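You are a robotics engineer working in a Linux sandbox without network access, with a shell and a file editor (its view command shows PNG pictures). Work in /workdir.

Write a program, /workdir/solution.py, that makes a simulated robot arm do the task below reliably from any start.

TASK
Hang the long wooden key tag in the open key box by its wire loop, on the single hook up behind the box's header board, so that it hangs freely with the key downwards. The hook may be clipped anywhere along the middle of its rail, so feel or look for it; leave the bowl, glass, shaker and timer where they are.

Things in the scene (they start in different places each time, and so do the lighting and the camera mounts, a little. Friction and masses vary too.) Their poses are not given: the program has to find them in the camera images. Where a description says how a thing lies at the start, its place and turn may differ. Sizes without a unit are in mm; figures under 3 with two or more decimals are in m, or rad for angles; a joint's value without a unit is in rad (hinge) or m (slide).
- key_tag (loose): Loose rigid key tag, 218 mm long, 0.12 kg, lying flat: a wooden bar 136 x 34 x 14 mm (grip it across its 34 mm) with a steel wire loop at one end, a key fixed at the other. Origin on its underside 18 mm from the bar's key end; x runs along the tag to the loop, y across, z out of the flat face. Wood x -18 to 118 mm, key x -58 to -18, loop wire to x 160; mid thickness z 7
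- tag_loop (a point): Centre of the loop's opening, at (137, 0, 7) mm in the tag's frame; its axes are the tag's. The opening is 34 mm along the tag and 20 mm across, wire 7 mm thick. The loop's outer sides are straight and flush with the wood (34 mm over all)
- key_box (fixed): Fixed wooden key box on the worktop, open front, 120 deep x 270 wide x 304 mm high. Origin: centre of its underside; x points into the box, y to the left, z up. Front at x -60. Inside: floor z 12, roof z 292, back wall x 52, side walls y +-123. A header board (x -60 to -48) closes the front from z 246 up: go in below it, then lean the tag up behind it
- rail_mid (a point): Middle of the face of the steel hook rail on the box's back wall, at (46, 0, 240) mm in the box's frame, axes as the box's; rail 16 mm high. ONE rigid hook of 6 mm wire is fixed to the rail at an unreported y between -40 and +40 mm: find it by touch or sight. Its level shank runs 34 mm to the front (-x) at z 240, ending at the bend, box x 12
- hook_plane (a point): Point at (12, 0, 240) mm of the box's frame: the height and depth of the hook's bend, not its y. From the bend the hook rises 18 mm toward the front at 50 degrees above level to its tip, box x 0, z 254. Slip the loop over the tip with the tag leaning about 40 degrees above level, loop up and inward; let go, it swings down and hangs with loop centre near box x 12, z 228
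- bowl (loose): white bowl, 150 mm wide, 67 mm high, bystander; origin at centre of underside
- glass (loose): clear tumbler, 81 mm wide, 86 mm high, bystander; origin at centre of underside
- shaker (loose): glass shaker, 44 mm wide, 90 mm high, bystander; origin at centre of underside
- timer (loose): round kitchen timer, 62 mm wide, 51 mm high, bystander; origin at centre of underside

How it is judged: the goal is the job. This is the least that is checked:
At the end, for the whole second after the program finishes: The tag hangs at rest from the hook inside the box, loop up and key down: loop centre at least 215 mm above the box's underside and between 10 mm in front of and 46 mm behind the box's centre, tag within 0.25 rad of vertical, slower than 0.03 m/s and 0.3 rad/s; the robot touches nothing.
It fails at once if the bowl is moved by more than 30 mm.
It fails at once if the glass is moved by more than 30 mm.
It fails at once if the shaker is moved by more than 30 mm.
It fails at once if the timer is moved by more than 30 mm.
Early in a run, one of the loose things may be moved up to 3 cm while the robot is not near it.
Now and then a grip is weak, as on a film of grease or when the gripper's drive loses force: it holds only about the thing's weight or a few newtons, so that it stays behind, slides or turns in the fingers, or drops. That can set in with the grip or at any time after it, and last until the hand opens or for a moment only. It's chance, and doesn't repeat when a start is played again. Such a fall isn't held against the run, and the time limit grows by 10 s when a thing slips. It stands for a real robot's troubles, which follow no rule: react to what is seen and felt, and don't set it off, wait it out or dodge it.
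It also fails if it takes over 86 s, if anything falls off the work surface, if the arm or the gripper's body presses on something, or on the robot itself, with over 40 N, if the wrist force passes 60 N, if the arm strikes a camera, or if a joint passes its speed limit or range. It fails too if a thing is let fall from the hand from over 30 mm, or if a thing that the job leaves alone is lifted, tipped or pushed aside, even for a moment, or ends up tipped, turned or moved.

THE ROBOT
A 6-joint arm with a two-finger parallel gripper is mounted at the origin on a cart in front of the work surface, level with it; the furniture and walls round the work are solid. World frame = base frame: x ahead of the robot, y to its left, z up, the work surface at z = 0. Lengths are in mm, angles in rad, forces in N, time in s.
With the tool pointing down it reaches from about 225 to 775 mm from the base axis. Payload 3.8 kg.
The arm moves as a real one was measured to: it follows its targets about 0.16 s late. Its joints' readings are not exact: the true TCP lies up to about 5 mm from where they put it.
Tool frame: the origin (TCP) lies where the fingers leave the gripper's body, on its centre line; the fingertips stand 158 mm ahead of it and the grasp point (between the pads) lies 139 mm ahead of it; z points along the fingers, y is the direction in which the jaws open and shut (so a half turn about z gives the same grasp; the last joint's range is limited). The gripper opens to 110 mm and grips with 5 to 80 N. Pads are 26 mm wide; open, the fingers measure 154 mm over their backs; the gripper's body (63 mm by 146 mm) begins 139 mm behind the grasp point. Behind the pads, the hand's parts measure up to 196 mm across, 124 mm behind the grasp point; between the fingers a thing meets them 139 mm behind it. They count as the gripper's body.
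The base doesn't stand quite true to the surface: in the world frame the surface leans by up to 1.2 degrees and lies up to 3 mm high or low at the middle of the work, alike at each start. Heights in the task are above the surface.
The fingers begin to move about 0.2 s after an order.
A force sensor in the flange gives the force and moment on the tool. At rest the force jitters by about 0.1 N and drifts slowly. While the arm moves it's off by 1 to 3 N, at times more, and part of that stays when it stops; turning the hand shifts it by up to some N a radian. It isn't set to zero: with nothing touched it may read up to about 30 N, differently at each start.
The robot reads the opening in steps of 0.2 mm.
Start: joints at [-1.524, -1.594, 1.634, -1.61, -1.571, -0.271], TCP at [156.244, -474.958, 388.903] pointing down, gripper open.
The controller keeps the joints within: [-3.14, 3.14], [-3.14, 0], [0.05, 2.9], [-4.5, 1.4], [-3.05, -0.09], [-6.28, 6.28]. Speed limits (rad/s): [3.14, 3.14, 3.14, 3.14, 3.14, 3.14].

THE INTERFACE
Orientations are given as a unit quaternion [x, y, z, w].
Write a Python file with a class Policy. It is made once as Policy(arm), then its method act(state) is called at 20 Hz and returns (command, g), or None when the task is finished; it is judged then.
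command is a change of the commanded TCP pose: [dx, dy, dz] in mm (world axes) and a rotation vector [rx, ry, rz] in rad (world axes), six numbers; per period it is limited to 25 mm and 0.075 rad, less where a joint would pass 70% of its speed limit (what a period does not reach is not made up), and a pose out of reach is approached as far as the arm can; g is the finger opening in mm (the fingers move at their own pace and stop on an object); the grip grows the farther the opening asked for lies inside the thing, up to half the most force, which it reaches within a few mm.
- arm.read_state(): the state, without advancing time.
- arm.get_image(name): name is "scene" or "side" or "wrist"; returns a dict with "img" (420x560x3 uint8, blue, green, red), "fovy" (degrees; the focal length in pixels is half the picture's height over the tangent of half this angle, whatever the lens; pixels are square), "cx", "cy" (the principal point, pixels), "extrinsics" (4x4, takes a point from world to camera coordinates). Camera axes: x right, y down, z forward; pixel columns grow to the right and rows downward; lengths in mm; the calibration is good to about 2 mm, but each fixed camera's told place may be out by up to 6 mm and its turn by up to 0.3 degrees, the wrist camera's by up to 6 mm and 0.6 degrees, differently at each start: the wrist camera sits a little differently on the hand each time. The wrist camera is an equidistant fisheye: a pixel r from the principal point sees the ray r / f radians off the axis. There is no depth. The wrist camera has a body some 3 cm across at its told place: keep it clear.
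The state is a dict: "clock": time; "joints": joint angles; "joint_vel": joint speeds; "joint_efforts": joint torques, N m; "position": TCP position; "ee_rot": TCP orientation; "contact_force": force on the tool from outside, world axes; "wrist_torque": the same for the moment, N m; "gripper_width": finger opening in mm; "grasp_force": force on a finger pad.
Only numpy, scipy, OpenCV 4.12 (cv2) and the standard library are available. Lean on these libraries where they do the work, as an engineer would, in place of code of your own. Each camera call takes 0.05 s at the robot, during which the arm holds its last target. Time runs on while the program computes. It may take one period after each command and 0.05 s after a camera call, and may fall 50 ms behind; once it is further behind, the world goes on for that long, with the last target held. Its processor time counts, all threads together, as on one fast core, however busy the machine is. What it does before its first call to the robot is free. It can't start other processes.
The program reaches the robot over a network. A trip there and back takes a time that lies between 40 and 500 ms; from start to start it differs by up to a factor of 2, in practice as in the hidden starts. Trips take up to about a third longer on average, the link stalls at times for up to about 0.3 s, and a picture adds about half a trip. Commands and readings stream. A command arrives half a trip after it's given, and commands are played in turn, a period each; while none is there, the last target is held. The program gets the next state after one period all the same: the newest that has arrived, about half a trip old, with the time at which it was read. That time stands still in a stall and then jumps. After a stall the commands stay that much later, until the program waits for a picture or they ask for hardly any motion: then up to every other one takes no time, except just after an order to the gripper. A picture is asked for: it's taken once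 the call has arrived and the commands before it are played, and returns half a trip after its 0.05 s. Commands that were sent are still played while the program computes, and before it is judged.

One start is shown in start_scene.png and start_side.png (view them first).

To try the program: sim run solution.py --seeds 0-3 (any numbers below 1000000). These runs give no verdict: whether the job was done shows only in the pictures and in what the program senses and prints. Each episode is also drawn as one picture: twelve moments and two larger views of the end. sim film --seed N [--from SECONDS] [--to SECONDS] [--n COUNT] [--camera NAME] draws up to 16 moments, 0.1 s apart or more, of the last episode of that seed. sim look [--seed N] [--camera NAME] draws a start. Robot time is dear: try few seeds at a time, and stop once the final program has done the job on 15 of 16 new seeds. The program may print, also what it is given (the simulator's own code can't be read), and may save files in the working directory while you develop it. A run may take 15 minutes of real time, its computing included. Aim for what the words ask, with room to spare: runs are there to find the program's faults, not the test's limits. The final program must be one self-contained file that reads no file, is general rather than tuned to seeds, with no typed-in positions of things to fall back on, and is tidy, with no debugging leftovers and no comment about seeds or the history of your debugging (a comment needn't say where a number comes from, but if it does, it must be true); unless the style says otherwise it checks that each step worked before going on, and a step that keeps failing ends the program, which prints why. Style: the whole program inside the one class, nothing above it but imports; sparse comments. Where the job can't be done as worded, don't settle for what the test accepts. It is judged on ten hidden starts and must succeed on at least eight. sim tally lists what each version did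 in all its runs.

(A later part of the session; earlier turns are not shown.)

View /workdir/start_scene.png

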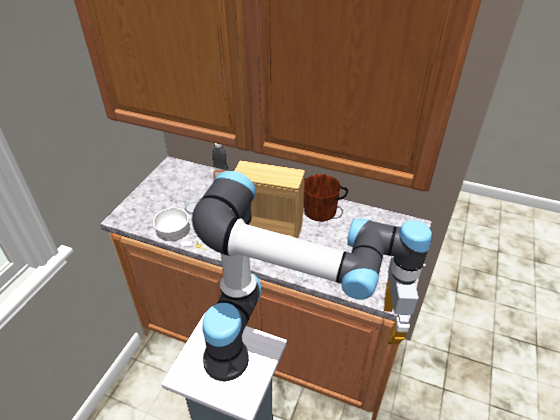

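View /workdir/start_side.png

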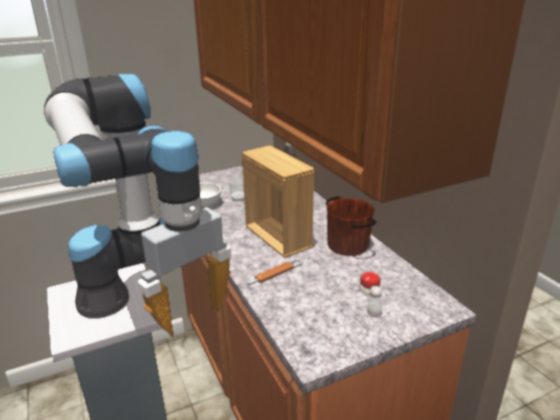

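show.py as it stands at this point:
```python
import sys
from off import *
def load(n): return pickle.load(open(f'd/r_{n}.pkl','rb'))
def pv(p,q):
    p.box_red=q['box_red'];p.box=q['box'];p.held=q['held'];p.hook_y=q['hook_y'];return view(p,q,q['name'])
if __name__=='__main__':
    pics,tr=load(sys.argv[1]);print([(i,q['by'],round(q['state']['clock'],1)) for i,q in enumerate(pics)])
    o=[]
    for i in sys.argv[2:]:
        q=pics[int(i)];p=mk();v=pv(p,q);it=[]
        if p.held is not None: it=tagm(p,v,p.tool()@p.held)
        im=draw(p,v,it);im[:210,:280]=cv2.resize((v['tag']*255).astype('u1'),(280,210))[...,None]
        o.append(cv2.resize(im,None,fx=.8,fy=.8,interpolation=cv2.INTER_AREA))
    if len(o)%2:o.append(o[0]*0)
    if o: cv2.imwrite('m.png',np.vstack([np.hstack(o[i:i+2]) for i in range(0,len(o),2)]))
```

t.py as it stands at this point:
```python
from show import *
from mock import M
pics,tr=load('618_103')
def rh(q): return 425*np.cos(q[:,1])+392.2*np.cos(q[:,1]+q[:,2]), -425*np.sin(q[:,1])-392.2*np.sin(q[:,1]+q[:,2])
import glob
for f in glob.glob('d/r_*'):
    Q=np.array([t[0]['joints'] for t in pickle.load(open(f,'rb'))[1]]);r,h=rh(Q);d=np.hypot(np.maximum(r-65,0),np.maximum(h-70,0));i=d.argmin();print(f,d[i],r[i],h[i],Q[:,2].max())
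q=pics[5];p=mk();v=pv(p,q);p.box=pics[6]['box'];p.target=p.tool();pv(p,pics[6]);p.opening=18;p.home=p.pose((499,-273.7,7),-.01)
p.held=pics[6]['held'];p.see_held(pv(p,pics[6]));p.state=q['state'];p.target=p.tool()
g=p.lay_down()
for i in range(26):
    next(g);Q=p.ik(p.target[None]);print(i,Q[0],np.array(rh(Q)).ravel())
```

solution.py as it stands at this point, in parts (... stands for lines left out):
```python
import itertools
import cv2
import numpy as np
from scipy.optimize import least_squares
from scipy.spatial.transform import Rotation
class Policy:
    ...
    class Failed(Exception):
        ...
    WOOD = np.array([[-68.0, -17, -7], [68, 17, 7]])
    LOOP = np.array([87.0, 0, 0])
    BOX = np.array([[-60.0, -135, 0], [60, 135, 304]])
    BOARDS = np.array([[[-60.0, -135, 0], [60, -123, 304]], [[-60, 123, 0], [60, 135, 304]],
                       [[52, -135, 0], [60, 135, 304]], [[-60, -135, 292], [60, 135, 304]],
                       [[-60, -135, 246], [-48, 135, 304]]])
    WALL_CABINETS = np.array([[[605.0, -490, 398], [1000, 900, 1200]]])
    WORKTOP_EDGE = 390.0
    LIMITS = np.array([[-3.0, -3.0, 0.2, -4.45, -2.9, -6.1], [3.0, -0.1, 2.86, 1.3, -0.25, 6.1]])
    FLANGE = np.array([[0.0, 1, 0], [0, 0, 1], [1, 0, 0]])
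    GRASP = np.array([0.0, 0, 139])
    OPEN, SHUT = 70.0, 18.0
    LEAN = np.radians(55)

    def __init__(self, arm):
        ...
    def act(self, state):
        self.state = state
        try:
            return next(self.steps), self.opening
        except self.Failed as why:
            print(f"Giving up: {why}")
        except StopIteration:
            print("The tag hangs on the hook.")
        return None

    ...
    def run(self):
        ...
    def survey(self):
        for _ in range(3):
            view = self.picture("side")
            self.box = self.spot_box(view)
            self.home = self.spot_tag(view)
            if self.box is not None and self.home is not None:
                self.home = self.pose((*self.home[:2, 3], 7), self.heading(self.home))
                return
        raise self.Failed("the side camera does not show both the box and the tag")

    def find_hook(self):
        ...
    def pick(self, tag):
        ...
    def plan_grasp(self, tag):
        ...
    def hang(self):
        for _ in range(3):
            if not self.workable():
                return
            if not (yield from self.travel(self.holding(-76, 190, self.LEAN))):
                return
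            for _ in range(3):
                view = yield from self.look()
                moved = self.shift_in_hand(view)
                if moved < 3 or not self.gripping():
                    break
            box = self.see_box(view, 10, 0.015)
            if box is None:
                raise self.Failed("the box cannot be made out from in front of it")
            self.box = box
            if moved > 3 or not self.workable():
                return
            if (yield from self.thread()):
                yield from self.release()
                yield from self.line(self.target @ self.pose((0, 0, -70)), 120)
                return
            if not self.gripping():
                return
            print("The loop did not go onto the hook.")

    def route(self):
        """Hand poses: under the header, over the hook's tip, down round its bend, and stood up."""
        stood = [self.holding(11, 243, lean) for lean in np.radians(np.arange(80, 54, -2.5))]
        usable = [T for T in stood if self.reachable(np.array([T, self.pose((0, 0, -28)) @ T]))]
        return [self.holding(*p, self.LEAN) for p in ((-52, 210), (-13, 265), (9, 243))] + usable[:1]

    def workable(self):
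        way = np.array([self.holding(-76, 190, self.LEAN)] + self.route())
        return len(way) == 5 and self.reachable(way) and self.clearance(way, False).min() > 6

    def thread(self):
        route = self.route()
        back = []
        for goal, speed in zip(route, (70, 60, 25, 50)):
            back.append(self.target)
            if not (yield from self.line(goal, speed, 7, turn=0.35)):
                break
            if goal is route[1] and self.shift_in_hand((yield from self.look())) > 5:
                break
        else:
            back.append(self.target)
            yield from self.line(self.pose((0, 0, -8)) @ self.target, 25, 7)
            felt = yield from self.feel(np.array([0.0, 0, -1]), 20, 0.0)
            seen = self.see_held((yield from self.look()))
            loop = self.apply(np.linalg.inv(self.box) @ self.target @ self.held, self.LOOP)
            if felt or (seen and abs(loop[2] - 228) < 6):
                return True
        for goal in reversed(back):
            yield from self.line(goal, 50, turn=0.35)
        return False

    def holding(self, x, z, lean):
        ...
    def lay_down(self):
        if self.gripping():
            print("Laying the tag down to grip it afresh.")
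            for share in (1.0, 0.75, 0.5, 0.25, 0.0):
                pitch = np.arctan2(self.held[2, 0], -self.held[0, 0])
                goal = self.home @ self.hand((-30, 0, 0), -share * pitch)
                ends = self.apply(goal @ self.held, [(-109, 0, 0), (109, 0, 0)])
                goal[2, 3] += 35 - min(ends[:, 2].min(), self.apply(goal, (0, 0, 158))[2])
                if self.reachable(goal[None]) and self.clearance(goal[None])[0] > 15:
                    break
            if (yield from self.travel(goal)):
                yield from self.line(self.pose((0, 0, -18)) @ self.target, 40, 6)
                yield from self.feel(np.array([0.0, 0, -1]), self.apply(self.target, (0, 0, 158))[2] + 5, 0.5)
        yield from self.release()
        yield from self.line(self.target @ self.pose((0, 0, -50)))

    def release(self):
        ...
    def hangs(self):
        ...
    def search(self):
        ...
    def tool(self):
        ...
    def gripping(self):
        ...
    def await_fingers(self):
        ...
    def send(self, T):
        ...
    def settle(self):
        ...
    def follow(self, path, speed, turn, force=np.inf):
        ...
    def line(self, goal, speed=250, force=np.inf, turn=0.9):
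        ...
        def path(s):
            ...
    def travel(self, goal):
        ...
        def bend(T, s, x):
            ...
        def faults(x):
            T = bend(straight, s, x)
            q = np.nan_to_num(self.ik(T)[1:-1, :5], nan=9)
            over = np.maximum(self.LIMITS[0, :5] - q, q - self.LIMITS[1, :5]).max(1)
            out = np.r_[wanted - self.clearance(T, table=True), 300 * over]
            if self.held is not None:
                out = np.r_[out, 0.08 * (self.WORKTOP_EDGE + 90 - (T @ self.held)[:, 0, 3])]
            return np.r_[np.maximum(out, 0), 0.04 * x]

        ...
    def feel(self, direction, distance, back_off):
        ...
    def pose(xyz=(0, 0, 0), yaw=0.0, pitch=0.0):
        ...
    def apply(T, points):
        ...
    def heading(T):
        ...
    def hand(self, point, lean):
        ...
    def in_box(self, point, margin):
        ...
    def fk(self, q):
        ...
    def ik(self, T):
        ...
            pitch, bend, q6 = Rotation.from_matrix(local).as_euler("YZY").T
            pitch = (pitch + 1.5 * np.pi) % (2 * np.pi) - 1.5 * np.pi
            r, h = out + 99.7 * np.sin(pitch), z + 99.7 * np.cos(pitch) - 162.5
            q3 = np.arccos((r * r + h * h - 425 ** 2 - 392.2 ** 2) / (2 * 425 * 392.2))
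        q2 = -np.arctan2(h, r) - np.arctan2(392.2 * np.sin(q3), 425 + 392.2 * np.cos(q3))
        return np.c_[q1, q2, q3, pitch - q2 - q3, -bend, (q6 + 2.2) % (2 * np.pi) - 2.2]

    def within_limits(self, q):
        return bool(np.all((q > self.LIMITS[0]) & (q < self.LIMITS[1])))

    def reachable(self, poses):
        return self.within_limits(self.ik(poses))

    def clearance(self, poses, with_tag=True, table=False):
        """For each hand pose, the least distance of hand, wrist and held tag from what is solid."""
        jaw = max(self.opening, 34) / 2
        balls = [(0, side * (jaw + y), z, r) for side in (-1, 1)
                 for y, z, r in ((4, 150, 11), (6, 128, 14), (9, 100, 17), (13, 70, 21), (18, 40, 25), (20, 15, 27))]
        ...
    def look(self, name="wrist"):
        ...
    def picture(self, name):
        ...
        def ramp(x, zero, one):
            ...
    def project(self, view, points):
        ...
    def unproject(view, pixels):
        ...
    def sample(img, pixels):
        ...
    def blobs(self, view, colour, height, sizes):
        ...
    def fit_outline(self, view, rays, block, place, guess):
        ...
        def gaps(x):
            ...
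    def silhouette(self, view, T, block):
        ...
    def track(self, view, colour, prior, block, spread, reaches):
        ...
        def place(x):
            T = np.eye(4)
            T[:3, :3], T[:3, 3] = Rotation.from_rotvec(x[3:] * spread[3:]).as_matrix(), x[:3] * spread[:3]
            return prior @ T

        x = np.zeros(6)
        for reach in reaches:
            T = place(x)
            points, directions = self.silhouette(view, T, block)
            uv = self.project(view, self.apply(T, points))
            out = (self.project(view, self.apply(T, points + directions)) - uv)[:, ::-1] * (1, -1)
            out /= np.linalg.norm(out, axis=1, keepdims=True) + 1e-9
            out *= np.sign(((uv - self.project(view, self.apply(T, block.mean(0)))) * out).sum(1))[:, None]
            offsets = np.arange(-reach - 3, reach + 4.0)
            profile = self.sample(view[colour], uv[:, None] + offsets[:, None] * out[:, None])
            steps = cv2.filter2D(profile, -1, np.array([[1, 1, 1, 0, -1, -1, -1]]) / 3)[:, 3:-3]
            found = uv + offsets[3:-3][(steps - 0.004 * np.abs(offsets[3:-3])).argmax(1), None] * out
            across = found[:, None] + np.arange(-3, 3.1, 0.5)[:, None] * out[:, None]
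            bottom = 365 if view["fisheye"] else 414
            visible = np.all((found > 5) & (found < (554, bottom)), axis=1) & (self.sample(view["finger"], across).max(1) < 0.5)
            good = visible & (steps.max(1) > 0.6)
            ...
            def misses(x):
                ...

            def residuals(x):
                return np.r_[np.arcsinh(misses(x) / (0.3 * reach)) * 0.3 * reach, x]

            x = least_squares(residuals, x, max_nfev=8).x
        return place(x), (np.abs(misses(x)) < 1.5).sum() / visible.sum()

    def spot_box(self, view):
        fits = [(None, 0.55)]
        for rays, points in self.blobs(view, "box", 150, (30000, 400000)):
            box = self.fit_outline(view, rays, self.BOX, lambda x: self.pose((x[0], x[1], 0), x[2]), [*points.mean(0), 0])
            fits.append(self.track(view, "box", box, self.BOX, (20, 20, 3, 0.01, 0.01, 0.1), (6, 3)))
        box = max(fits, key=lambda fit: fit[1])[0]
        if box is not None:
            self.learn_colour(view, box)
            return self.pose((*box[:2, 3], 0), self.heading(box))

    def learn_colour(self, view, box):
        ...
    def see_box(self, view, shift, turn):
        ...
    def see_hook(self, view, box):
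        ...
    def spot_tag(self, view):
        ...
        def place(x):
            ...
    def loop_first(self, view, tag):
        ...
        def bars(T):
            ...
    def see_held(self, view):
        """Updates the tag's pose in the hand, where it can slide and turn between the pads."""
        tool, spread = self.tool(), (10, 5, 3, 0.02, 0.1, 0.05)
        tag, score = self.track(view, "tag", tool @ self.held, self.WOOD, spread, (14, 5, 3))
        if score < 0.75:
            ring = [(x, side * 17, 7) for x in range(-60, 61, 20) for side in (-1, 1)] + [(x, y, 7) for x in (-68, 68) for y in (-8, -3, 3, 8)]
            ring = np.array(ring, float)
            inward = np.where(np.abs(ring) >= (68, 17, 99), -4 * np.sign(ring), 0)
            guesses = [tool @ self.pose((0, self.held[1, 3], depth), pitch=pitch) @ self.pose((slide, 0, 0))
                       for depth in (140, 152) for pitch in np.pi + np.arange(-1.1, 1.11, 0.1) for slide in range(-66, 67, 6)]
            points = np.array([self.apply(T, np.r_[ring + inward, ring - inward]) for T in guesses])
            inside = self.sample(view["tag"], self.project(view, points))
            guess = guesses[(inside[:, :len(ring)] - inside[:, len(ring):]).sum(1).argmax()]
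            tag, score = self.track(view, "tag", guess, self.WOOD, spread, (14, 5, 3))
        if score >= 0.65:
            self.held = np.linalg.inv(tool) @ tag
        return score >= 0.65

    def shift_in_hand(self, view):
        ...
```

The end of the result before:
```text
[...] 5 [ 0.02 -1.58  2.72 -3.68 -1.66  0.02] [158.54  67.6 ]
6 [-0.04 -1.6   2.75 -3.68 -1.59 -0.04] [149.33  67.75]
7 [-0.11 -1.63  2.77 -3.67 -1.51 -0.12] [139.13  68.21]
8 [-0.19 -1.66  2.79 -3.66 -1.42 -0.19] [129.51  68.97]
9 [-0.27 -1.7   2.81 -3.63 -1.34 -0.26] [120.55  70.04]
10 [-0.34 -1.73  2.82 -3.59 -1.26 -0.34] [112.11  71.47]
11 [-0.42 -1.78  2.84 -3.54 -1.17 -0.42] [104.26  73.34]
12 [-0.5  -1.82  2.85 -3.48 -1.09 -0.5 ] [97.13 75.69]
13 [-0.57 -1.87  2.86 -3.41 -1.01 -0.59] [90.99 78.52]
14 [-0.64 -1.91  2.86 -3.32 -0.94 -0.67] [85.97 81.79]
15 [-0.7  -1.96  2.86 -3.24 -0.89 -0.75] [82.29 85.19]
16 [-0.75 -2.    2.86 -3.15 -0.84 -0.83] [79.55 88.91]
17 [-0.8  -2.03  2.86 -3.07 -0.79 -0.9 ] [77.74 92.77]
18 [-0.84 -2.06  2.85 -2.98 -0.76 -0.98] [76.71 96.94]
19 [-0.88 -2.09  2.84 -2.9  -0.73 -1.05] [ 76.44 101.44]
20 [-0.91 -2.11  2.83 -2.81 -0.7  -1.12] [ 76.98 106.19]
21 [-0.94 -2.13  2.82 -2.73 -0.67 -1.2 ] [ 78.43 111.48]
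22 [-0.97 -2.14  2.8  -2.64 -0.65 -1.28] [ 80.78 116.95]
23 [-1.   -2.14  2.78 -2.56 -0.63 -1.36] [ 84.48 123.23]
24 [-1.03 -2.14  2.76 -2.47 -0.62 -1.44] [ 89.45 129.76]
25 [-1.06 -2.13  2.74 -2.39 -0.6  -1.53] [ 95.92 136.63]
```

```bash
cd /workdir; python3 - <<'E'
s=open('solution.py').read()
def rep(a,b):
    global s
    assert s.count(a)==1,a
    s=s.replace(a,b)
rep('''            q = np.nan_to_num(self.ik(T)[1:-1, :5], nan=9)
            over = np.maximum(self.LIMITS[0, :5] - q, q - self.LIMITS[1, :5]).max(1)
            out = np.r_[wanted - self.clearance(T, table=True), 300 * over]
''','''            out = np.r_[wanted - self.clearance(T, table=True), self.strain(T[1:-1])]
''')
rep('''    def within_limits(self, q):
        return bool(np.all((q > self.LIMITS[0]) & (q < self.LIMITS[1])))

    def reachable(self, poses):
        return self.within_limits(self.ik(poses))
''','''    def strain(self, poses):
        """Positive, in about mm, where a joint nears its limit or the wrist folds onto the shoulder."""
        q = self.ik(poses)[:, :5]
        wrist = 425 * np.exp(-1j * q[:, 1]) + 392.2 * np.exp(-1j * (q[:, 1] + q[:, 2]))
        folded = 68 - np.hypot(np.maximum(wrist.real - 65, 0), np.maximum(wrist.imag - 70, 0))
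        over = np.maximum(self.LIMITS[0] - q, q - self.LIMITS[1]).max(1)
        return np.nan_to_num(np.maximum(300 * over, folded), nan=500)

    def reachable(self, poses):
        return self.strain(poses).max() <= 0
''')
rep("[[-3.0, -3.0, 0.2, -4.45, -2.9, -6.1], [3.0, -0.1, 2.86, 1.3, -0.25, 6.1]]","[[-3.0, -3.0, 0.2, -4.45, -2.9], [3.0, -0.1, 2.83, 1.3, -0.25]]")
rep("-share * pitch","share * pitch")
rep('''            good = visible &''','''            if colour == "tag":
                visible &= ~self.behind_header(view, self.apply(T, points))
            good = visible &''')
rep('''    def spot_box(self''','''    def behind_header(self, view, points):
        into_box = np.linalg.inv(self.box)
        eye, p = self.apply(into_box, view["eye"][:3, 3]), self.apply(into_box, points)
        crossing = eye + (p - eye) * (-60 - eye[0]) / (p[..., :1] - eye[0])
        return (p[..., 0] > -60) & (np.abs(crossing[..., 1]) < 135) & (crossing[..., 2] > 238)

    def spot_box(self''')
rep('''            inside = self.sample(view["tag"], self.project(view, points))
''','''            inside = self.sample(view["tag"], self.project(view, points))
            inside *= np.tile(~self.behind_header(view, points[:, :len(ring)]), 2)
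''')
rep('''            self.box = self.spot_box(view)
            self.home = self.spot_tag(view)
            if self.box is not None and self.home is not None:
''','''            self.box = self.spot_box(view)
            self.home = None if self.box is None else self.spot_tag(self.picture("side"))
            if self.home is not None:
''')
open('solution.py','w').write(s)
E
cat > t.py <<'E'
from show import *
for n in ['618_103','627_94','627_182']:
  pics,tr=load(n)
  for q in pics:
    if q['by'] in('thread','hang'):
        p=mk();v=pv(p,q);a=p.apply(p.held,p.LOOP);print(n,q['by'],p.see_held(v),a,p.apply(p.held,p.LOOP)-a)
E
python3 t.py; python3 mock.py | sed 'N;s/\n/ /;s/The tag hangs on the hook.//'
```

```text
618_103 hang True [-90.67  -0.48 155.97] [-0.19  0.15 -1.46]
618_103 thread True [-90.86  -0.33 154.51] [ 0.1  -0.01 -0.1 ]
627_94 hang True [-90.6   -0.54 152.5 ] [ 0.05  0.16 -0.92]
627_94 thread True [-90.55  -0.38 151.58] [ 0.36 -0.03  0.2 ]
627_94 hang True [-90.92  -0.73 153.59] [-0.23  0.27 -0.82]
627_94 thread True [-91.15  -0.46 152.77] [ 0.46 -0.2  -0.44]
627_182 hang True [-90.55   3.17 154.64] [ 0.08 -0.14 -1.16]
627_182 thread True [-90.47   3.02 153.48] [ 0.9   0.07 -0.6 ]
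627_182 hang True [-92.39   2.87 158.18] [-0.18 -0.09 -1.41]
627_182 thread True [-92.58   2.77 156.78] [ 1.77  0.05 -2.2 ]
[636.4  103.17  -0.28] [ 485.99 -165.48    0.5 ] 9  cpu1.5 T21.6 clr20 dq0.084 dr0.065 comx452 q3 2.59 lean 80
[642.42 146.98   0.26] [ 533.95 -319.48    0.43] -37  cpu1.6 T19.7 clr22 dq0.083 dr0.064 comx520 q3 2.73 lean 78
[642.43  88.1    0.22] [ 517.49 -263.05   -0.09] -38  cpu1.1 T18.8 clr24 dq0.085 dr0.064 comx505 q3 2.73 lean 78
[603.08 167.3    0.09] [ 521.92 -247.1     0.6 ] 38  cpu1.2 T20.2 clr22 dq0.084 dr0.065 comx472 q3 2.71 lean 75
[639.56 164.07   0.11] [ 508.34 -294.33    0.27] 2  cpu1.2 T19.6 clr21 dq0.085 dr0.065 comx498 q3 2.77 lean 75
[615.17 137.73   0.23] [ 541.04 -252.02    0.09] -14 Laying the tag down to grip it afresh. Laying the tag down to grip it afresh.
Laying the tag down to grip it afresh. Laying the tag down to grip it afresh.
Laying the tag down to grip it afresh. Giving up: the tag is still not on the hook after five picks
cpu2.4 T29.4 clr20 dq0.083 dr0.064 comx515 q3 2.69 lean 75 [633.63 114.07  -0.07] [ 538.42 -276.84    0.15] -33 
cpu1.3 T19.8 clr21 dq0.085 dr0.065 comx469 q3 2.76 lean 75 [649.12 185.94  -0.16] [ 537.59 -308.87   -0.2 ] -28 
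cpu1.6 T20.8 clr22 dq0.084 dr0.065 comx480 q3 2.68 lean 80 [624.27 187.41  -0.16] [ 488.12 -243.14   -0.36] -33 
cpu1.8 T21.1 clr21 dq0.084 dr0.064 comx456 q3 2.74 lean 78 [632.72 107.79   0.1 ] [ 496.97 -141.     -0.16] -32 
cpu1.4 T19.1 clr22 dq0.084 dr0.064 comx481 q3 2.79 lean 75 [635.89 208.34  -0.04] [ 542.28 -225.02   -0.09] 10 
cpu1.4 T20.9 clr19 dq0.083 dr0.065 comx477 q3 2.63 lean 80 [659.68 211.83  -0.02] [ 530.46 -225.49    0.04] 23 
cpu1.3 T20.6 clr21 dq0.084 dr0.065 comx498 q3 2.63 lean 80 [621.95 177.52   0.13] [ 540.92 -298.16    0.27] 34 
cpu1.3 T20.1 clr20 dq0.082 dr0.064 comx491 q3 2.75 lean 75 [657.92  62.35   0.22] [ 543.87 -138.13   -0.42] 38 
cpu1.2 T19.3 clr17 dq0.084 dr0.064 comx524 q3 2.73 lean 78 [652.85 191.58  -0.01] [ 498.94 -167.64    0.51] -19 
cpu1.6 T20.4 clr22 dq0.084 dr0.065 comx483 q3 2.63 lean 80 [630.03 130.84   0.26] [ 487.43 -180.92    0.14] -38 
cpu0.9 T19.2 clr24 dq0.085 dr0.064 comx487 q3 2.76 lean 75 [641.75  62.56   0.15] [ 515.77 -143.47   -0.52] 27 
cpu1.2 T18.8 clr22 dq0.085 dr0.065 comx506 q3 2.77 lean 75 [599.33 115.09  -0.04] [ 542.96 -213.18   -0.29] -21 Laying the tag down to grip it afresh.
Laying the tag down to grip it afresh. Laying the tag down to grip it afresh.
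Laying the tag down to grip it afresh. Laying the tag down to grip it afresh.
Giving up: the tag is still not on the hook after five picks cpu3.3 T29.6 clr18 dq0.084 dr0.065 comx518 q3 2.67 lean 72
[652.73  96.14  -0.23] [ 502.3  -208.64    0.06] 25  cpu1.6 T20.8 clr20 dq0.083 dr0.064 comx467 q3 2.64 lean 80
[631.43 106.15  -0.05] [ 534.09 -200.96    0.55] -10  cpu1.6 T20.2 clr22 dq0.083 dr0.064 comx469 q3 2.72 lean 75
[630.92 155.03   0.21] [ 493.73 -242.76    0.49] -37  cpu1.2 T19.2 clr22 dq0.083 dr0.065 comx493 q3 2.77 lean 75
[648.48 126.46   0.2 ] [ 485.6  -250.64   -0.51] 12  cpu1.1 T18.5 clr29 dq0.084 dr0.064 comx486 q3 2.73 lean 75
[612.8  172.42   0.27] [ 492.61 -155.69   -0.53] -10 Laying the tag down to grip it afresh. Laying the tag down to grip it afresh.
Laying the tag down to grip it afresh. Laying the tag down to grip it afresh.
Laying the tag down to grip it afresh. Giving up: the tag is still not on the hook after five picks
cpu2.0 T29.4 clr26 dq0.084 dr0.064 comx470 q3 2.67 lean 75 [622.94 138.22   0.29] [ 531.54 -261.32   -0.28] 29 Laying the tag down to grip it afresh.
Laying the tag down to grip it afresh. Laying the tag down to grip it afresh.
Laying the tag down to grip it afresh. Laying the tag down to grip it afresh.
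Giving up: the tag is still not on the hook after five picks cpu1.6 T29.1 clr26 dq0.084 dr0.065 comx507 q3 2.67 lean 75
[652.28 141.71  -0.09] [ 544.7  -259.97   -0.38] 30  cpu1.7 T20.6 clr16 dq0.085 dr0.065 comx481 q3 2.52 lean 80
[647.8  166.86   0.28] [ 540.54 -177.83    0.43] -20  cpu1.3 T19.4 clr20 dq0.085 dr0.064 comx507 q3 2.70 lean 78
[604.18 167.21   0.13] [ 495.02 -244.84    0.49] 5  cpu1.2 T19.9 clr22 dq0.084 dr0.065 comx478 q3 2.77 lean 72
[632.59  91.06   0.02] [ 516.41 -303.1     0.58] 6  cpu1.2 T20.2 clr22 dq0.085 dr0.065 comx479 q3 2.75 lean 75
[595.42 183.62   0.29] [ 520.39 -259.26   -0.37] 14 Laying the tag down to grip it afresh. Laying the tag down to grip it afresh.
Laying the tag down to grip it afresh. Laying the tag down to grip it afresh.
Laying the tag down to grip it afresh. Giving up: the tag is still not on the hook after five picks
cpu1.9 T29.1 clr22 dq0.083 dr0.065 comx496 q3 2.71 lean 72 [607.68 152.43   0.06] [ 542.75 -306.27   -0.  ] 20 
cpu1.2 T20.7 clr18 dq0.085 dr0.065 comx470 q3 2.73 lean 75
```

```bash
cd /workdir; python3 - <<'E'
s=open('solution.py').read()
def rep(a,b):
    global s
    assert s.count(a)==1,a
    s=s.replace(a,b)
rep("self.travel(self.holding(-76, 190, self.LEAN))","self.travel(self.route()[0])")
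a=s.index('    def route(self'); b=s.index('    def thread(self')
s=s[:a]+'''    def route(self):
        """Hand poses: before the box, under the header, over the hook's tip, round its bend, stood up."""
        before = [self.holding(-72, 186, lean) for lean in np.radians((53, 49, 45, 41))]
        before = [T for T in before if self.strain(T[None])[0] < -6]
        stood = [self.holding(11, 243, lean) for lean in np.radians(np.arange(80, 54, -2.5))]
        stood = [T for T in stood if self.reachable(np.array([T, self.pose((0, 0, -28)) @ T]))]
        return before[:1] + [self.holding(*p, self.LEAN) for p in ((-42, 223), (-13, 265), (9, 243))] + stood[:1]

    def workable(self):
        way = np.array(self.route())
        return len(way) == 5 and self.reachable(way) and self.clearance(way, False).min() > 6

'''+s[b:]
rep("route = self.route()\n","route = self.route()[1:]\n")
open('solution.py','w').write(s)
E
python3 mock.py | sed 'N;s/\n/ /;s/The tag hangs on the hook.//' | cut -c1-130; sim run dev.py --seeds 0-2
```

```text
[636.4  103.17  -0.28] [ 485.99 -165.48    0.5 ] 9  cpu1.3 T22.1 clr19 dq0.084 dr0.065 comx467 q3 2.60 lean 80
[642.42 146.98   0.26] [ 533.95 -319.48    0.43] -37  cpu1.1 T19.6 clr22 dq0.083 dr0.064 comx519 q3 2.73 lean 78
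[642.43  88.1    0.22] [ 517.49 -263.05   -0.09] -38  cpu0.9 T18.8 clr24 dq0.085 dr0.064 comx488 q3 2.70 lean 78
[603.08 167.3    0.09] [ 521.92 -247.1     0.6 ] 38  cpu1.0 T20.2 clr22 dq0.084 dr0.065 comx472 q3 2.68 lean 75
[639.56 164.07   0.11] [ 508.34 -294.33    0.27] 2  cpu1.0 T19.6 clr21 dq0.084 dr0.065 comx497 q3 2.75 lean 75
[615.17 137.73   0.23] [ 541.04 -252.02    0.09] -14  cpu1.4 T18.9 clr20 dq0.083 dr0.064 comx477 q3 2.77 lean 75
[633.63 114.07  -0.07] [ 538.42 -276.84    0.15] -33  cpu1.3 T19.9 clr21 dq0.085 dr0.065 comx476 q3 2.76 lean 75
[649.12 185.94  -0.16] [ 537.59 -308.87   -0.2 ] -28  cpu1.5 T20.7 clr22 dq0.084 dr0.065 comx479 q3 2.70 lean 80
[624.27 187.41  -0.16] [ 488.12 -243.14   -0.36] -33  cpu1.7 T20.6 clr21 dq0.085 dr0.064 comx449 q3 2.75 lean 78
[632.72 107.79   0.1 ] [ 496.97 -141.     -0.16] -32  cpu1.0 T18.6 clr22 dq0.084 dr0.064 comx470 q3 2.75 lean 75
[635.89 208.34  -0.04] [ 542.28 -225.02   -0.09] 10  cpu1.6 T21.6 clr19 dq0.083 dr0.065 comx467 q3 2.69 lean 80
[659.68 211.83  -0.02] [ 530.46 -225.49    0.04] 23  cpu1.6 T20.5 clr21 dq0.084 dr0.065 comx499 q3 2.74 lean 80
[621.95 177.52   0.13] [ 540.92 -298.16    0.27] 34  cpu1.5 T20.1 clr20 dq0.084 dr0.064 comx490 q3 2.77 lean 75
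[657.92  62.35   0.22] [ 543.87 -138.13   -0.42] 38  cpu1.5 T18.9 clr17 dq0.084 dr0.064 comx521 q3 2.71 lean 78
[652.85 191.58  -0.01] [ 498.94 -167.64    0.51] -19  cpu1.6 T20.2 clr22 dq0.084 dr0.065 comx490 q3 2.67 lean 80
[630.03 130.84   0.26] [ 487.43 -180.92    0.14] -38  cpu0.9 T19.1 clr24 dq0.085 dr0.064 comx487 q3 2.73 lean 75
[641.75  62.56   0.15] [ 515.77 -143.47   -0.52] 27  cpu1.0 T18.7 clr22 dq0.085 dr0.065 comx505 q3 2.74 lean 75
[599.33 115.09  -0.04] [ 542.96 -213.18   -0.29] -21  cpu1.2 T20.6 clr18 dq0.084 dr0.065 comx470 q3 2.77 lean 72
[652.73  96.14  -0.23] [ 502.3  -208.64    0.06] 25  cpu1.3 T20.8 clr20 dq0.083 dr0.064 comx467 q3 2.64 lean 80
[631.43 106.15  -0.05] [ 534.09 -200.96    0.55] -10  cpu1.1 T20.1 clr22 dq0.083 dr0.064 comx463 q3 2.70 lean 75
[630.92 155.03   0.21] [ 493.73 -242.76    0.49] -37  cpu0.9 T19.2 clr22 dq0.083 dr0.065 comx488 q3 2.74 lean 75
[648.48 126.46   0.2 ] [ 485.6  -250.64   -0.51] 12  cpu0.8 T18.4 clr29 dq0.084 dr0.064 comx486 q3 2.70 lean 75
[612.8  172.42   0.27] [ 492.61 -155.69   -0.53] -10  cpu0.9 T18.4 clr26 dq0.084 dr0.064 comx478 q3 2.75 lean 75
[622.94 138.22   0.29] [ 531.54 -261.32   -0.28] 29  cpu0.8 T18.6 clr26 dq0.084 dr0.065 comx481 q3 2.75 lean 75
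[652.28 141.71  -0.09] [ 544.7  -259.97   -0.38] 30  cpu1.2 T20.4 clr16 dq0.085 dr0.065 comx489 q3 2.51 lean 80
[647.8  166.86   0.28] [ 540.54 -177.83    0.43] -20  cpu1.0 T19.7 clr20 dq0.085 dr0.064 comx531 q3 2.67 lean 78
[604.18 167.21   0.13] [ 495.02 -244.84    0.49] 5  cpu1.0 T19.6 clr22 dq0.085 dr0.065 comx479 q3 2.76 lean 72
[632.59  91.06   0.02] [ 516.41 -303.1     0.58] 6  cpu1.1 T20.1 clr22 dq0.085 dr0.065 comx488 q3 2.73 lean 75
[595.42 183.62   0.29] [ 520.39 -259.26   -0.37] 14  cpu0.9 T18.6 clr22 dq0.083 dr0.065 comx463 q3 2.80 lean 72
[607.68 152.43   0.06] [ 542.75 -306.27   -0.  ] 20  cpu0.9 T20.6 clr18 dq0.085 dr0.065 comx474 q3 2.71 lean 75
seed 0: ran (41.14 s, 0.17 s of it while the program computed)
  peaks (forces smoothed over 0.04 s; joint_speed as a share of its limit): {'wrist_N': 18.06, 'joint_speed': 0.53}
  printed:
      0.5 name 627_94 [626.6  93.9   0.  -11.8] [ 513.9 -241.4    7.    14. ] [0.96]
      4.1 box [628.   85.    1.  -11.3  -0.5  -0.8] 0.99
      5.8 box [626.5  85.8   1.7 -11.5  -0.9  -0.8] 0.9
      5.8 hook 32.858668893828636
     10.8 tag [ 510.7 -266.5    3.4    8.6    0.2   -0.3] [1.0]
     14.7 feel True 6.2 of 27.7 peak 18.5 tipz 0.9
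     16.9 held True loop [-90.5  -0.6 152.3] ang [ 0.3 -1.2 -0. ] inbox [  38.7 -339.3   20.9] [0.91] w31.6 f40
     21.9 held True loop [-90.5  -0.4 151.6] ang [ 0.4 -1.4 -0.3] inbox [-72.6  33.  186.1] [0.84] w31.6 f40
     21.9 box [623.   86.2  -6.2 -10.8  -0.7  -0.5] 0.93
     24.9 held True loop [-89.3  -0.6 150.8] ang [ 0.3 -2.3 -0.3] inbox [-14.4  32.6 264.3] [1.0] w31.6 f40
     31.8 feel True 7.5 of 20.0 peak 6.7 tipz 131.6
     32.4 held True loop [-90.3  -0.5 152. ] ang [ 0.3 -1.3 -0.3] inbox [ 11.2  32.9 227. ] [0.82] w31.6 f40
     32.4 thread True [1.4, 2.2, 1.4, 2.9, 1.3] lean 77
     39.8 hangs True 15 [0.84]
    The tag hangs on the hook.
seed 1: ran (35.23 s, 0.13 s of it while the program computed)
  peaks (forces smoothed over 0.04 s; joint_speed as a share of its limit): {'wrist_N': 15.0, 'joint_speed': 0.54}
  printed:
      0.4 name 627_182 [627.4 182.1   0.    9.5] [ 509.4 -248.2    7.    10.4] [1.0]
      3.6 box [625.  178.   -0.7  10.5  -0.7  -0.6] 0.97
      5.3 box [623.6 177.3  -0.1  10.3  -0.7  -0.8] 0.88
      5.3 hook -5.862406510360384
      9.9 tag [ 520.5 -255.3    4.     5.8   -0.     0. ] [1.0]
     13.7 feel True 5.8 of 27.0 peak 14.6 tipz 1.2
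     15.7 held True loop [-91.    4.7 165.5] ang [ 0.1  5.4 -0. ] inbox [ -91.5 -409.4   11. ] [1.0] w29.6 f40
     19.0 held True loop [-91.2   4.6 165.7] ang [ 0.1  5.6 -0. ] inbox [-71.8  -6.  185.7] [1.0] w29.6 f40
     19.0 box [618.7 186.6  -7.   10.3  -0.5  -0.7] 0.92
     21.7 held True loop [-90.1   4.7 165.1] ang [ 0.2  4.7 -0. ] inbox [-14.1  -5.7 264. ] [1.0] w29.6 f40
     27.5 feel True 6.5 of 20.0 peak 6.3 tipz 136.4
     27.8 held True loop [-90.9   4.7 167. ] ang [ 0.2  6.2 -0.1] inbox [ 12.1  -5.6 228. ] [1.0] w29.6 f40
     27.8 thread True [2.3, 2.3, 1.4, 2.2, 1.6] lean 74
     33.8 hangs True 12 [0.94]
    The tag hangs on the hook.
seed 2: ran (38.94 s, 0.23 s of it while the program computed)
  peaks (forces smoothed over 0.04 s; joint_speed as a share of its limit): {'wrist_N': 17.28, 'joint_speed': 0.54}
  printed:
      0.6 name 618_103 [618.2 102.8   0.   -9.8] [ 499.1 -273.8    7.    -0. ] [0.85, 0.87, 0.85, 0.54, 0.2, 0.51]
      4.3 box [617.6  91.3  -0.4  -9.5  -0.4  -0.2] 0.99
      6.2 box [615.9  91.7   1.5  -9.3  -0.7  -0.3] 0.89
      6.2 hook 18.077681547668416
     11.1 tag [ 498.2 -280.5    1.    -3.6   -0.6   -0.1] [1.0]
     15.1 feel True 6.2 of 30.2 peak 16.1 tipz 0.9
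     17.4 held True loop [-90.7  -0.4 155.9] ang [ 0.4 -0.7 -0.2] inbox [  30.8 -378.1   22.2] [0.86] w31.6 f40
     21.9 held True loop [-89.2  -2.  177.1] ang [-0.6  9.9 -0.3] inbox [-56.1  16.6 171.6] [1.0] w28.2 f40
     22.3 held True loop [-88.8  -1.9 181.2] ang [-0.6 11.9 -0.3] inbox [-53.2  16.7 168.8] [1.0] w28.2 f40
     22.7 held True loop [-88.7  -1.9 181.9] ang [-0.6 12.3 -0.4] inbox [-52.7  16.7 168.3] [1.0] w28.2 f40
     22.7 box [610.7  88.3  -8.2  -9.9  -0.8  -0.5] 0.94
     25.8 held True loop [-88.   -2.1 183. ] ang [-0.7 12.5 -0.4] inbox [-12.3  17.9 263.6] [1.0] w28.2 f40
     32.1 feel True 7.7 of 20.0 peak 7.8 tipz 139.1
     32.5 held True loop [-88.4  -2.  184.8] ang [-0.6 13.9 -0.4] inbox [ 13.5  18.1 226.5] [0.98] w28.2 f40
     32.5 thread True [1.6, 2.0, 1.5, 1.7, 1.2] lean 76
     37.5 hangs True 6 [0.98]
    The tag hangs on the hook.
seed 0 drawn, picture: /workdir/pics/film_15_0.png
seed 1 drawn, picture: /workdir/pics/film_15_1.png
seed 2 drawn, picture: /workdir/pics/film_15_2.png
3 run
```

View /workdir/pics/film_15_2.png

```bash
cd /workdir; python3 show.py 618_103 5 6 9 10 11 16; cat > t.py <<'E'
from show import *
for n in ['618_103','627_182','627_94']:
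  pics,tr=load(n);last=None
  for st,T,o in tr:
    k=(round(st['gripper_width'],1),round(st['grasp_force']))
    if k!=last and 13<st['clock']<33 and k[0]<36: print('%.2f'%st['clock'],k,end='; ')
    last=k
  print()
  for q in pics:
    if q['by']=='hangs':
        p=mk();v=pv(p,q);h=p.box @ p.pose((13, p.hook_y, 141), pitch=-np.pi / 2);T,sc=p.track(v,"tag",h,p.WOOD,(5,5,5,.2,.1,.05),(14,6,3))
        I=np.linalg.inv(p.box)@T;print('%.2f'%q['state']['clock'],p.project(v,p.apply(T,(-68,0,0))),p.apply(I,p.LOOP),I[:3,0])
E
python3 t.py
```

View /workdir/m.png

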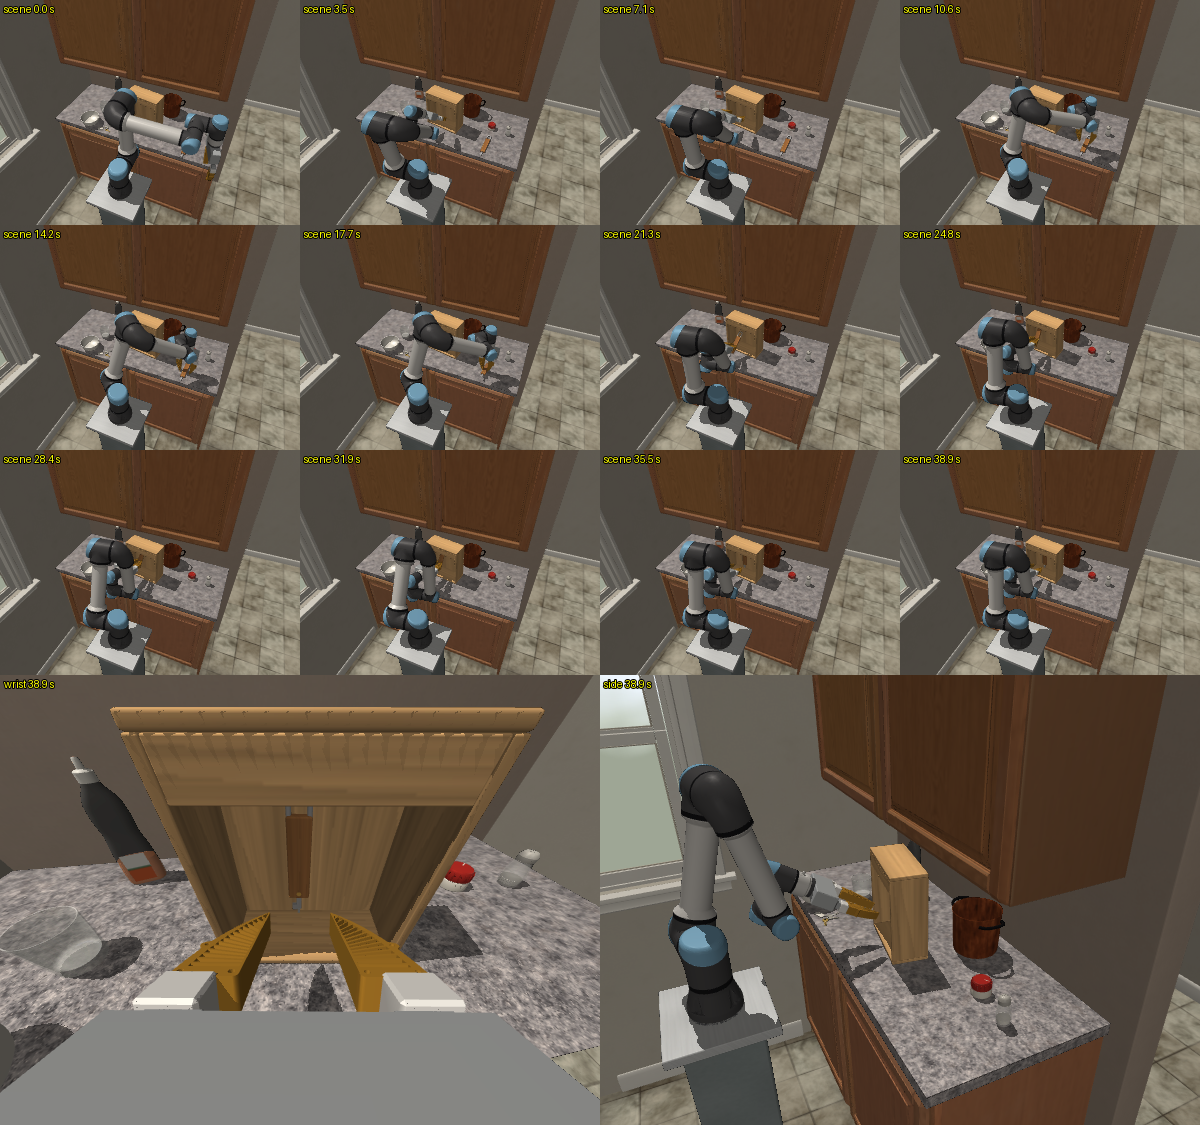

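```text
[(0, 'survey', 0.3), (1, 'survey', 0.6), (2, 'find_hook', 4.3), (3, 'find_hook', 6.2), (4, 'pick', 11.1), (5, 'pick', 17.4), (6, 'hang', 21.9), (7, 'hang', 22.3), (8, 'hang', 22.7), (9, 'thread', 25.8), (10, 'thread', 32.5), (11, 'hangs', 35.7), (12, 'hangs', 36.1), (13, 'hangs', 36.5), (14, 'hangs', 36.8), (15, 'hangs', 37.2), (16, 'hangs', 37.5)]
15.75 (31.6, 40); 17.63 (31.6, 18); 17.73 (31.9, 11); 18.03 (31.7, 11); 18.11 (28.7, 40); 18.18 (28.2, 40); 
35.72 [278.82 202.4 ] [ 28.21  18.47 222.88] [-0.02 -0.    1.  ]
36.07 [278.86 200.12] [ 28.77  18.13 223.49] [-0.04 -0.01  1.  ]
36.45 [279.08 201.71] [ 28.6   18.19 223.48] [-0.02 -0.    1.  ]
36.76 [278.81 201.08] [ 28.74  18.27 223.58] [-0.03 -0.    1.  ]
37.20 [278.98 200.93] [ 28.74  18.2  223.1 ] [-0.03 -0.    1.  ]
37.54 [279.09 201.  ] [ 28.61  18.18 223.62] [-0.03 -0.    1.  ]
14.22 (31.6, 40); 15.38 (31.1, 23); 15.42 (31.9, 15); 15.88 (29.6, 40); 28.19 (34.6, 0); 
30.82 [281.99 200.56] [ 19.63  -6.51 221.76] [-0.1   0.01  1.  ]
31.08 [280.53 211.38] [ 25.4   -5.78 224.38] [0.06 0.01 1.  ]
31.36 [281.75 199.19] [ 24.07  -5.85 221.12] [-0.09  0.01  1.  ]
31.66 [280.97 208.4 ] [ 25.2   -5.92 224.38] [0.03 0.01 1.  ]
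31.93 [281.44 204.57] [ 19.3   -6.27 219.9 ] [-0.07  0.01  1.  ]
32.18 [281.67 201.78] [ 20.33  -6.43 221.06] [-0.09  0.01  1.  ]
32.43 [281.02 207.92] [ 26.94  -5.85 223.77] [0.03 0.01 1.  ]
32.70 [281.43 203.08] [ 19.88  -6.17 219.47] [-0.09  0.01  1.  ]
33.00 [281.1  204.41] [ 20.47  -5.92 219.07] [-0.07  0.01  1.  ]
33.26 [281.33 205.38] [ 19.76  -6.03 218.89] [-0.07  0.01  1.  ]
33.55 [281.21 204.44] [ 19.77  -6.   218.7 ] [-0.08  0.01  1.  ]
33.82 [281.26 204.45] [ 19.16  -6.04 217.98] [-0.09  0.01  1.  ]
15.25 (32.0, 20); 15.30 (31.6, 40); 32.74 (32.2, 12); 
35.49 [279.83 210.45] [ 12.71  33.04 215.25] [-0.09  0.    1.  ]
35.78 [279.91 208.24] [ 13.72  32.91 215.52] [-0.1   0.    0.99]
36.06 [280.31 202.85] [ 16.54  32.9  218.39] [-0.12  0.    0.99]
36.38 [279.67 214.03] [ 10.65  33.06 214.48] [-0.07  0.    1.  ]
36.62 [280.52 200.89] [ 18.5   32.87 220.29] [-0.11  0.01  0.99]
36.98 [279.77 212.32] [ 12.    32.86 215.33] [-0.07  0.    1.  ]
37.26 [280.06 204.64] [ 15.    33.01 217.31] [-0.12  0.    0.99]
37.62 [280.07 208.2 ] [ 14.75  32.9  216.1 ] [-0.09  0.    1.  ]
37.90 [280.01 208.01] [ 14.56  32.94 215.88] [-0.1  0.   1. ]
38.19 [280.15 205.81] [ 15.6   32.92 217.1 ] [-0.1   0.    0.99]
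38.52 [279.8  208.72] [ 13.1   32.87 215.74] [-0.1  0.   1. ]
38.81 [280.12 206.89] [ 14.66  32.87 216.31] [-0.1   0.    0.99]
39.12 [279.98 207.14] [ 15.03  32.84 216.77] [-0.1  0.   1. ]
39.42 [280.06 207.2 ] [ 15.42  32.78 217.19] [-0.09  0.    1.  ]
39.77 [280.04 207.04] [ 13.94  33.03 216.38] [-0.11  0.    0.99]
```

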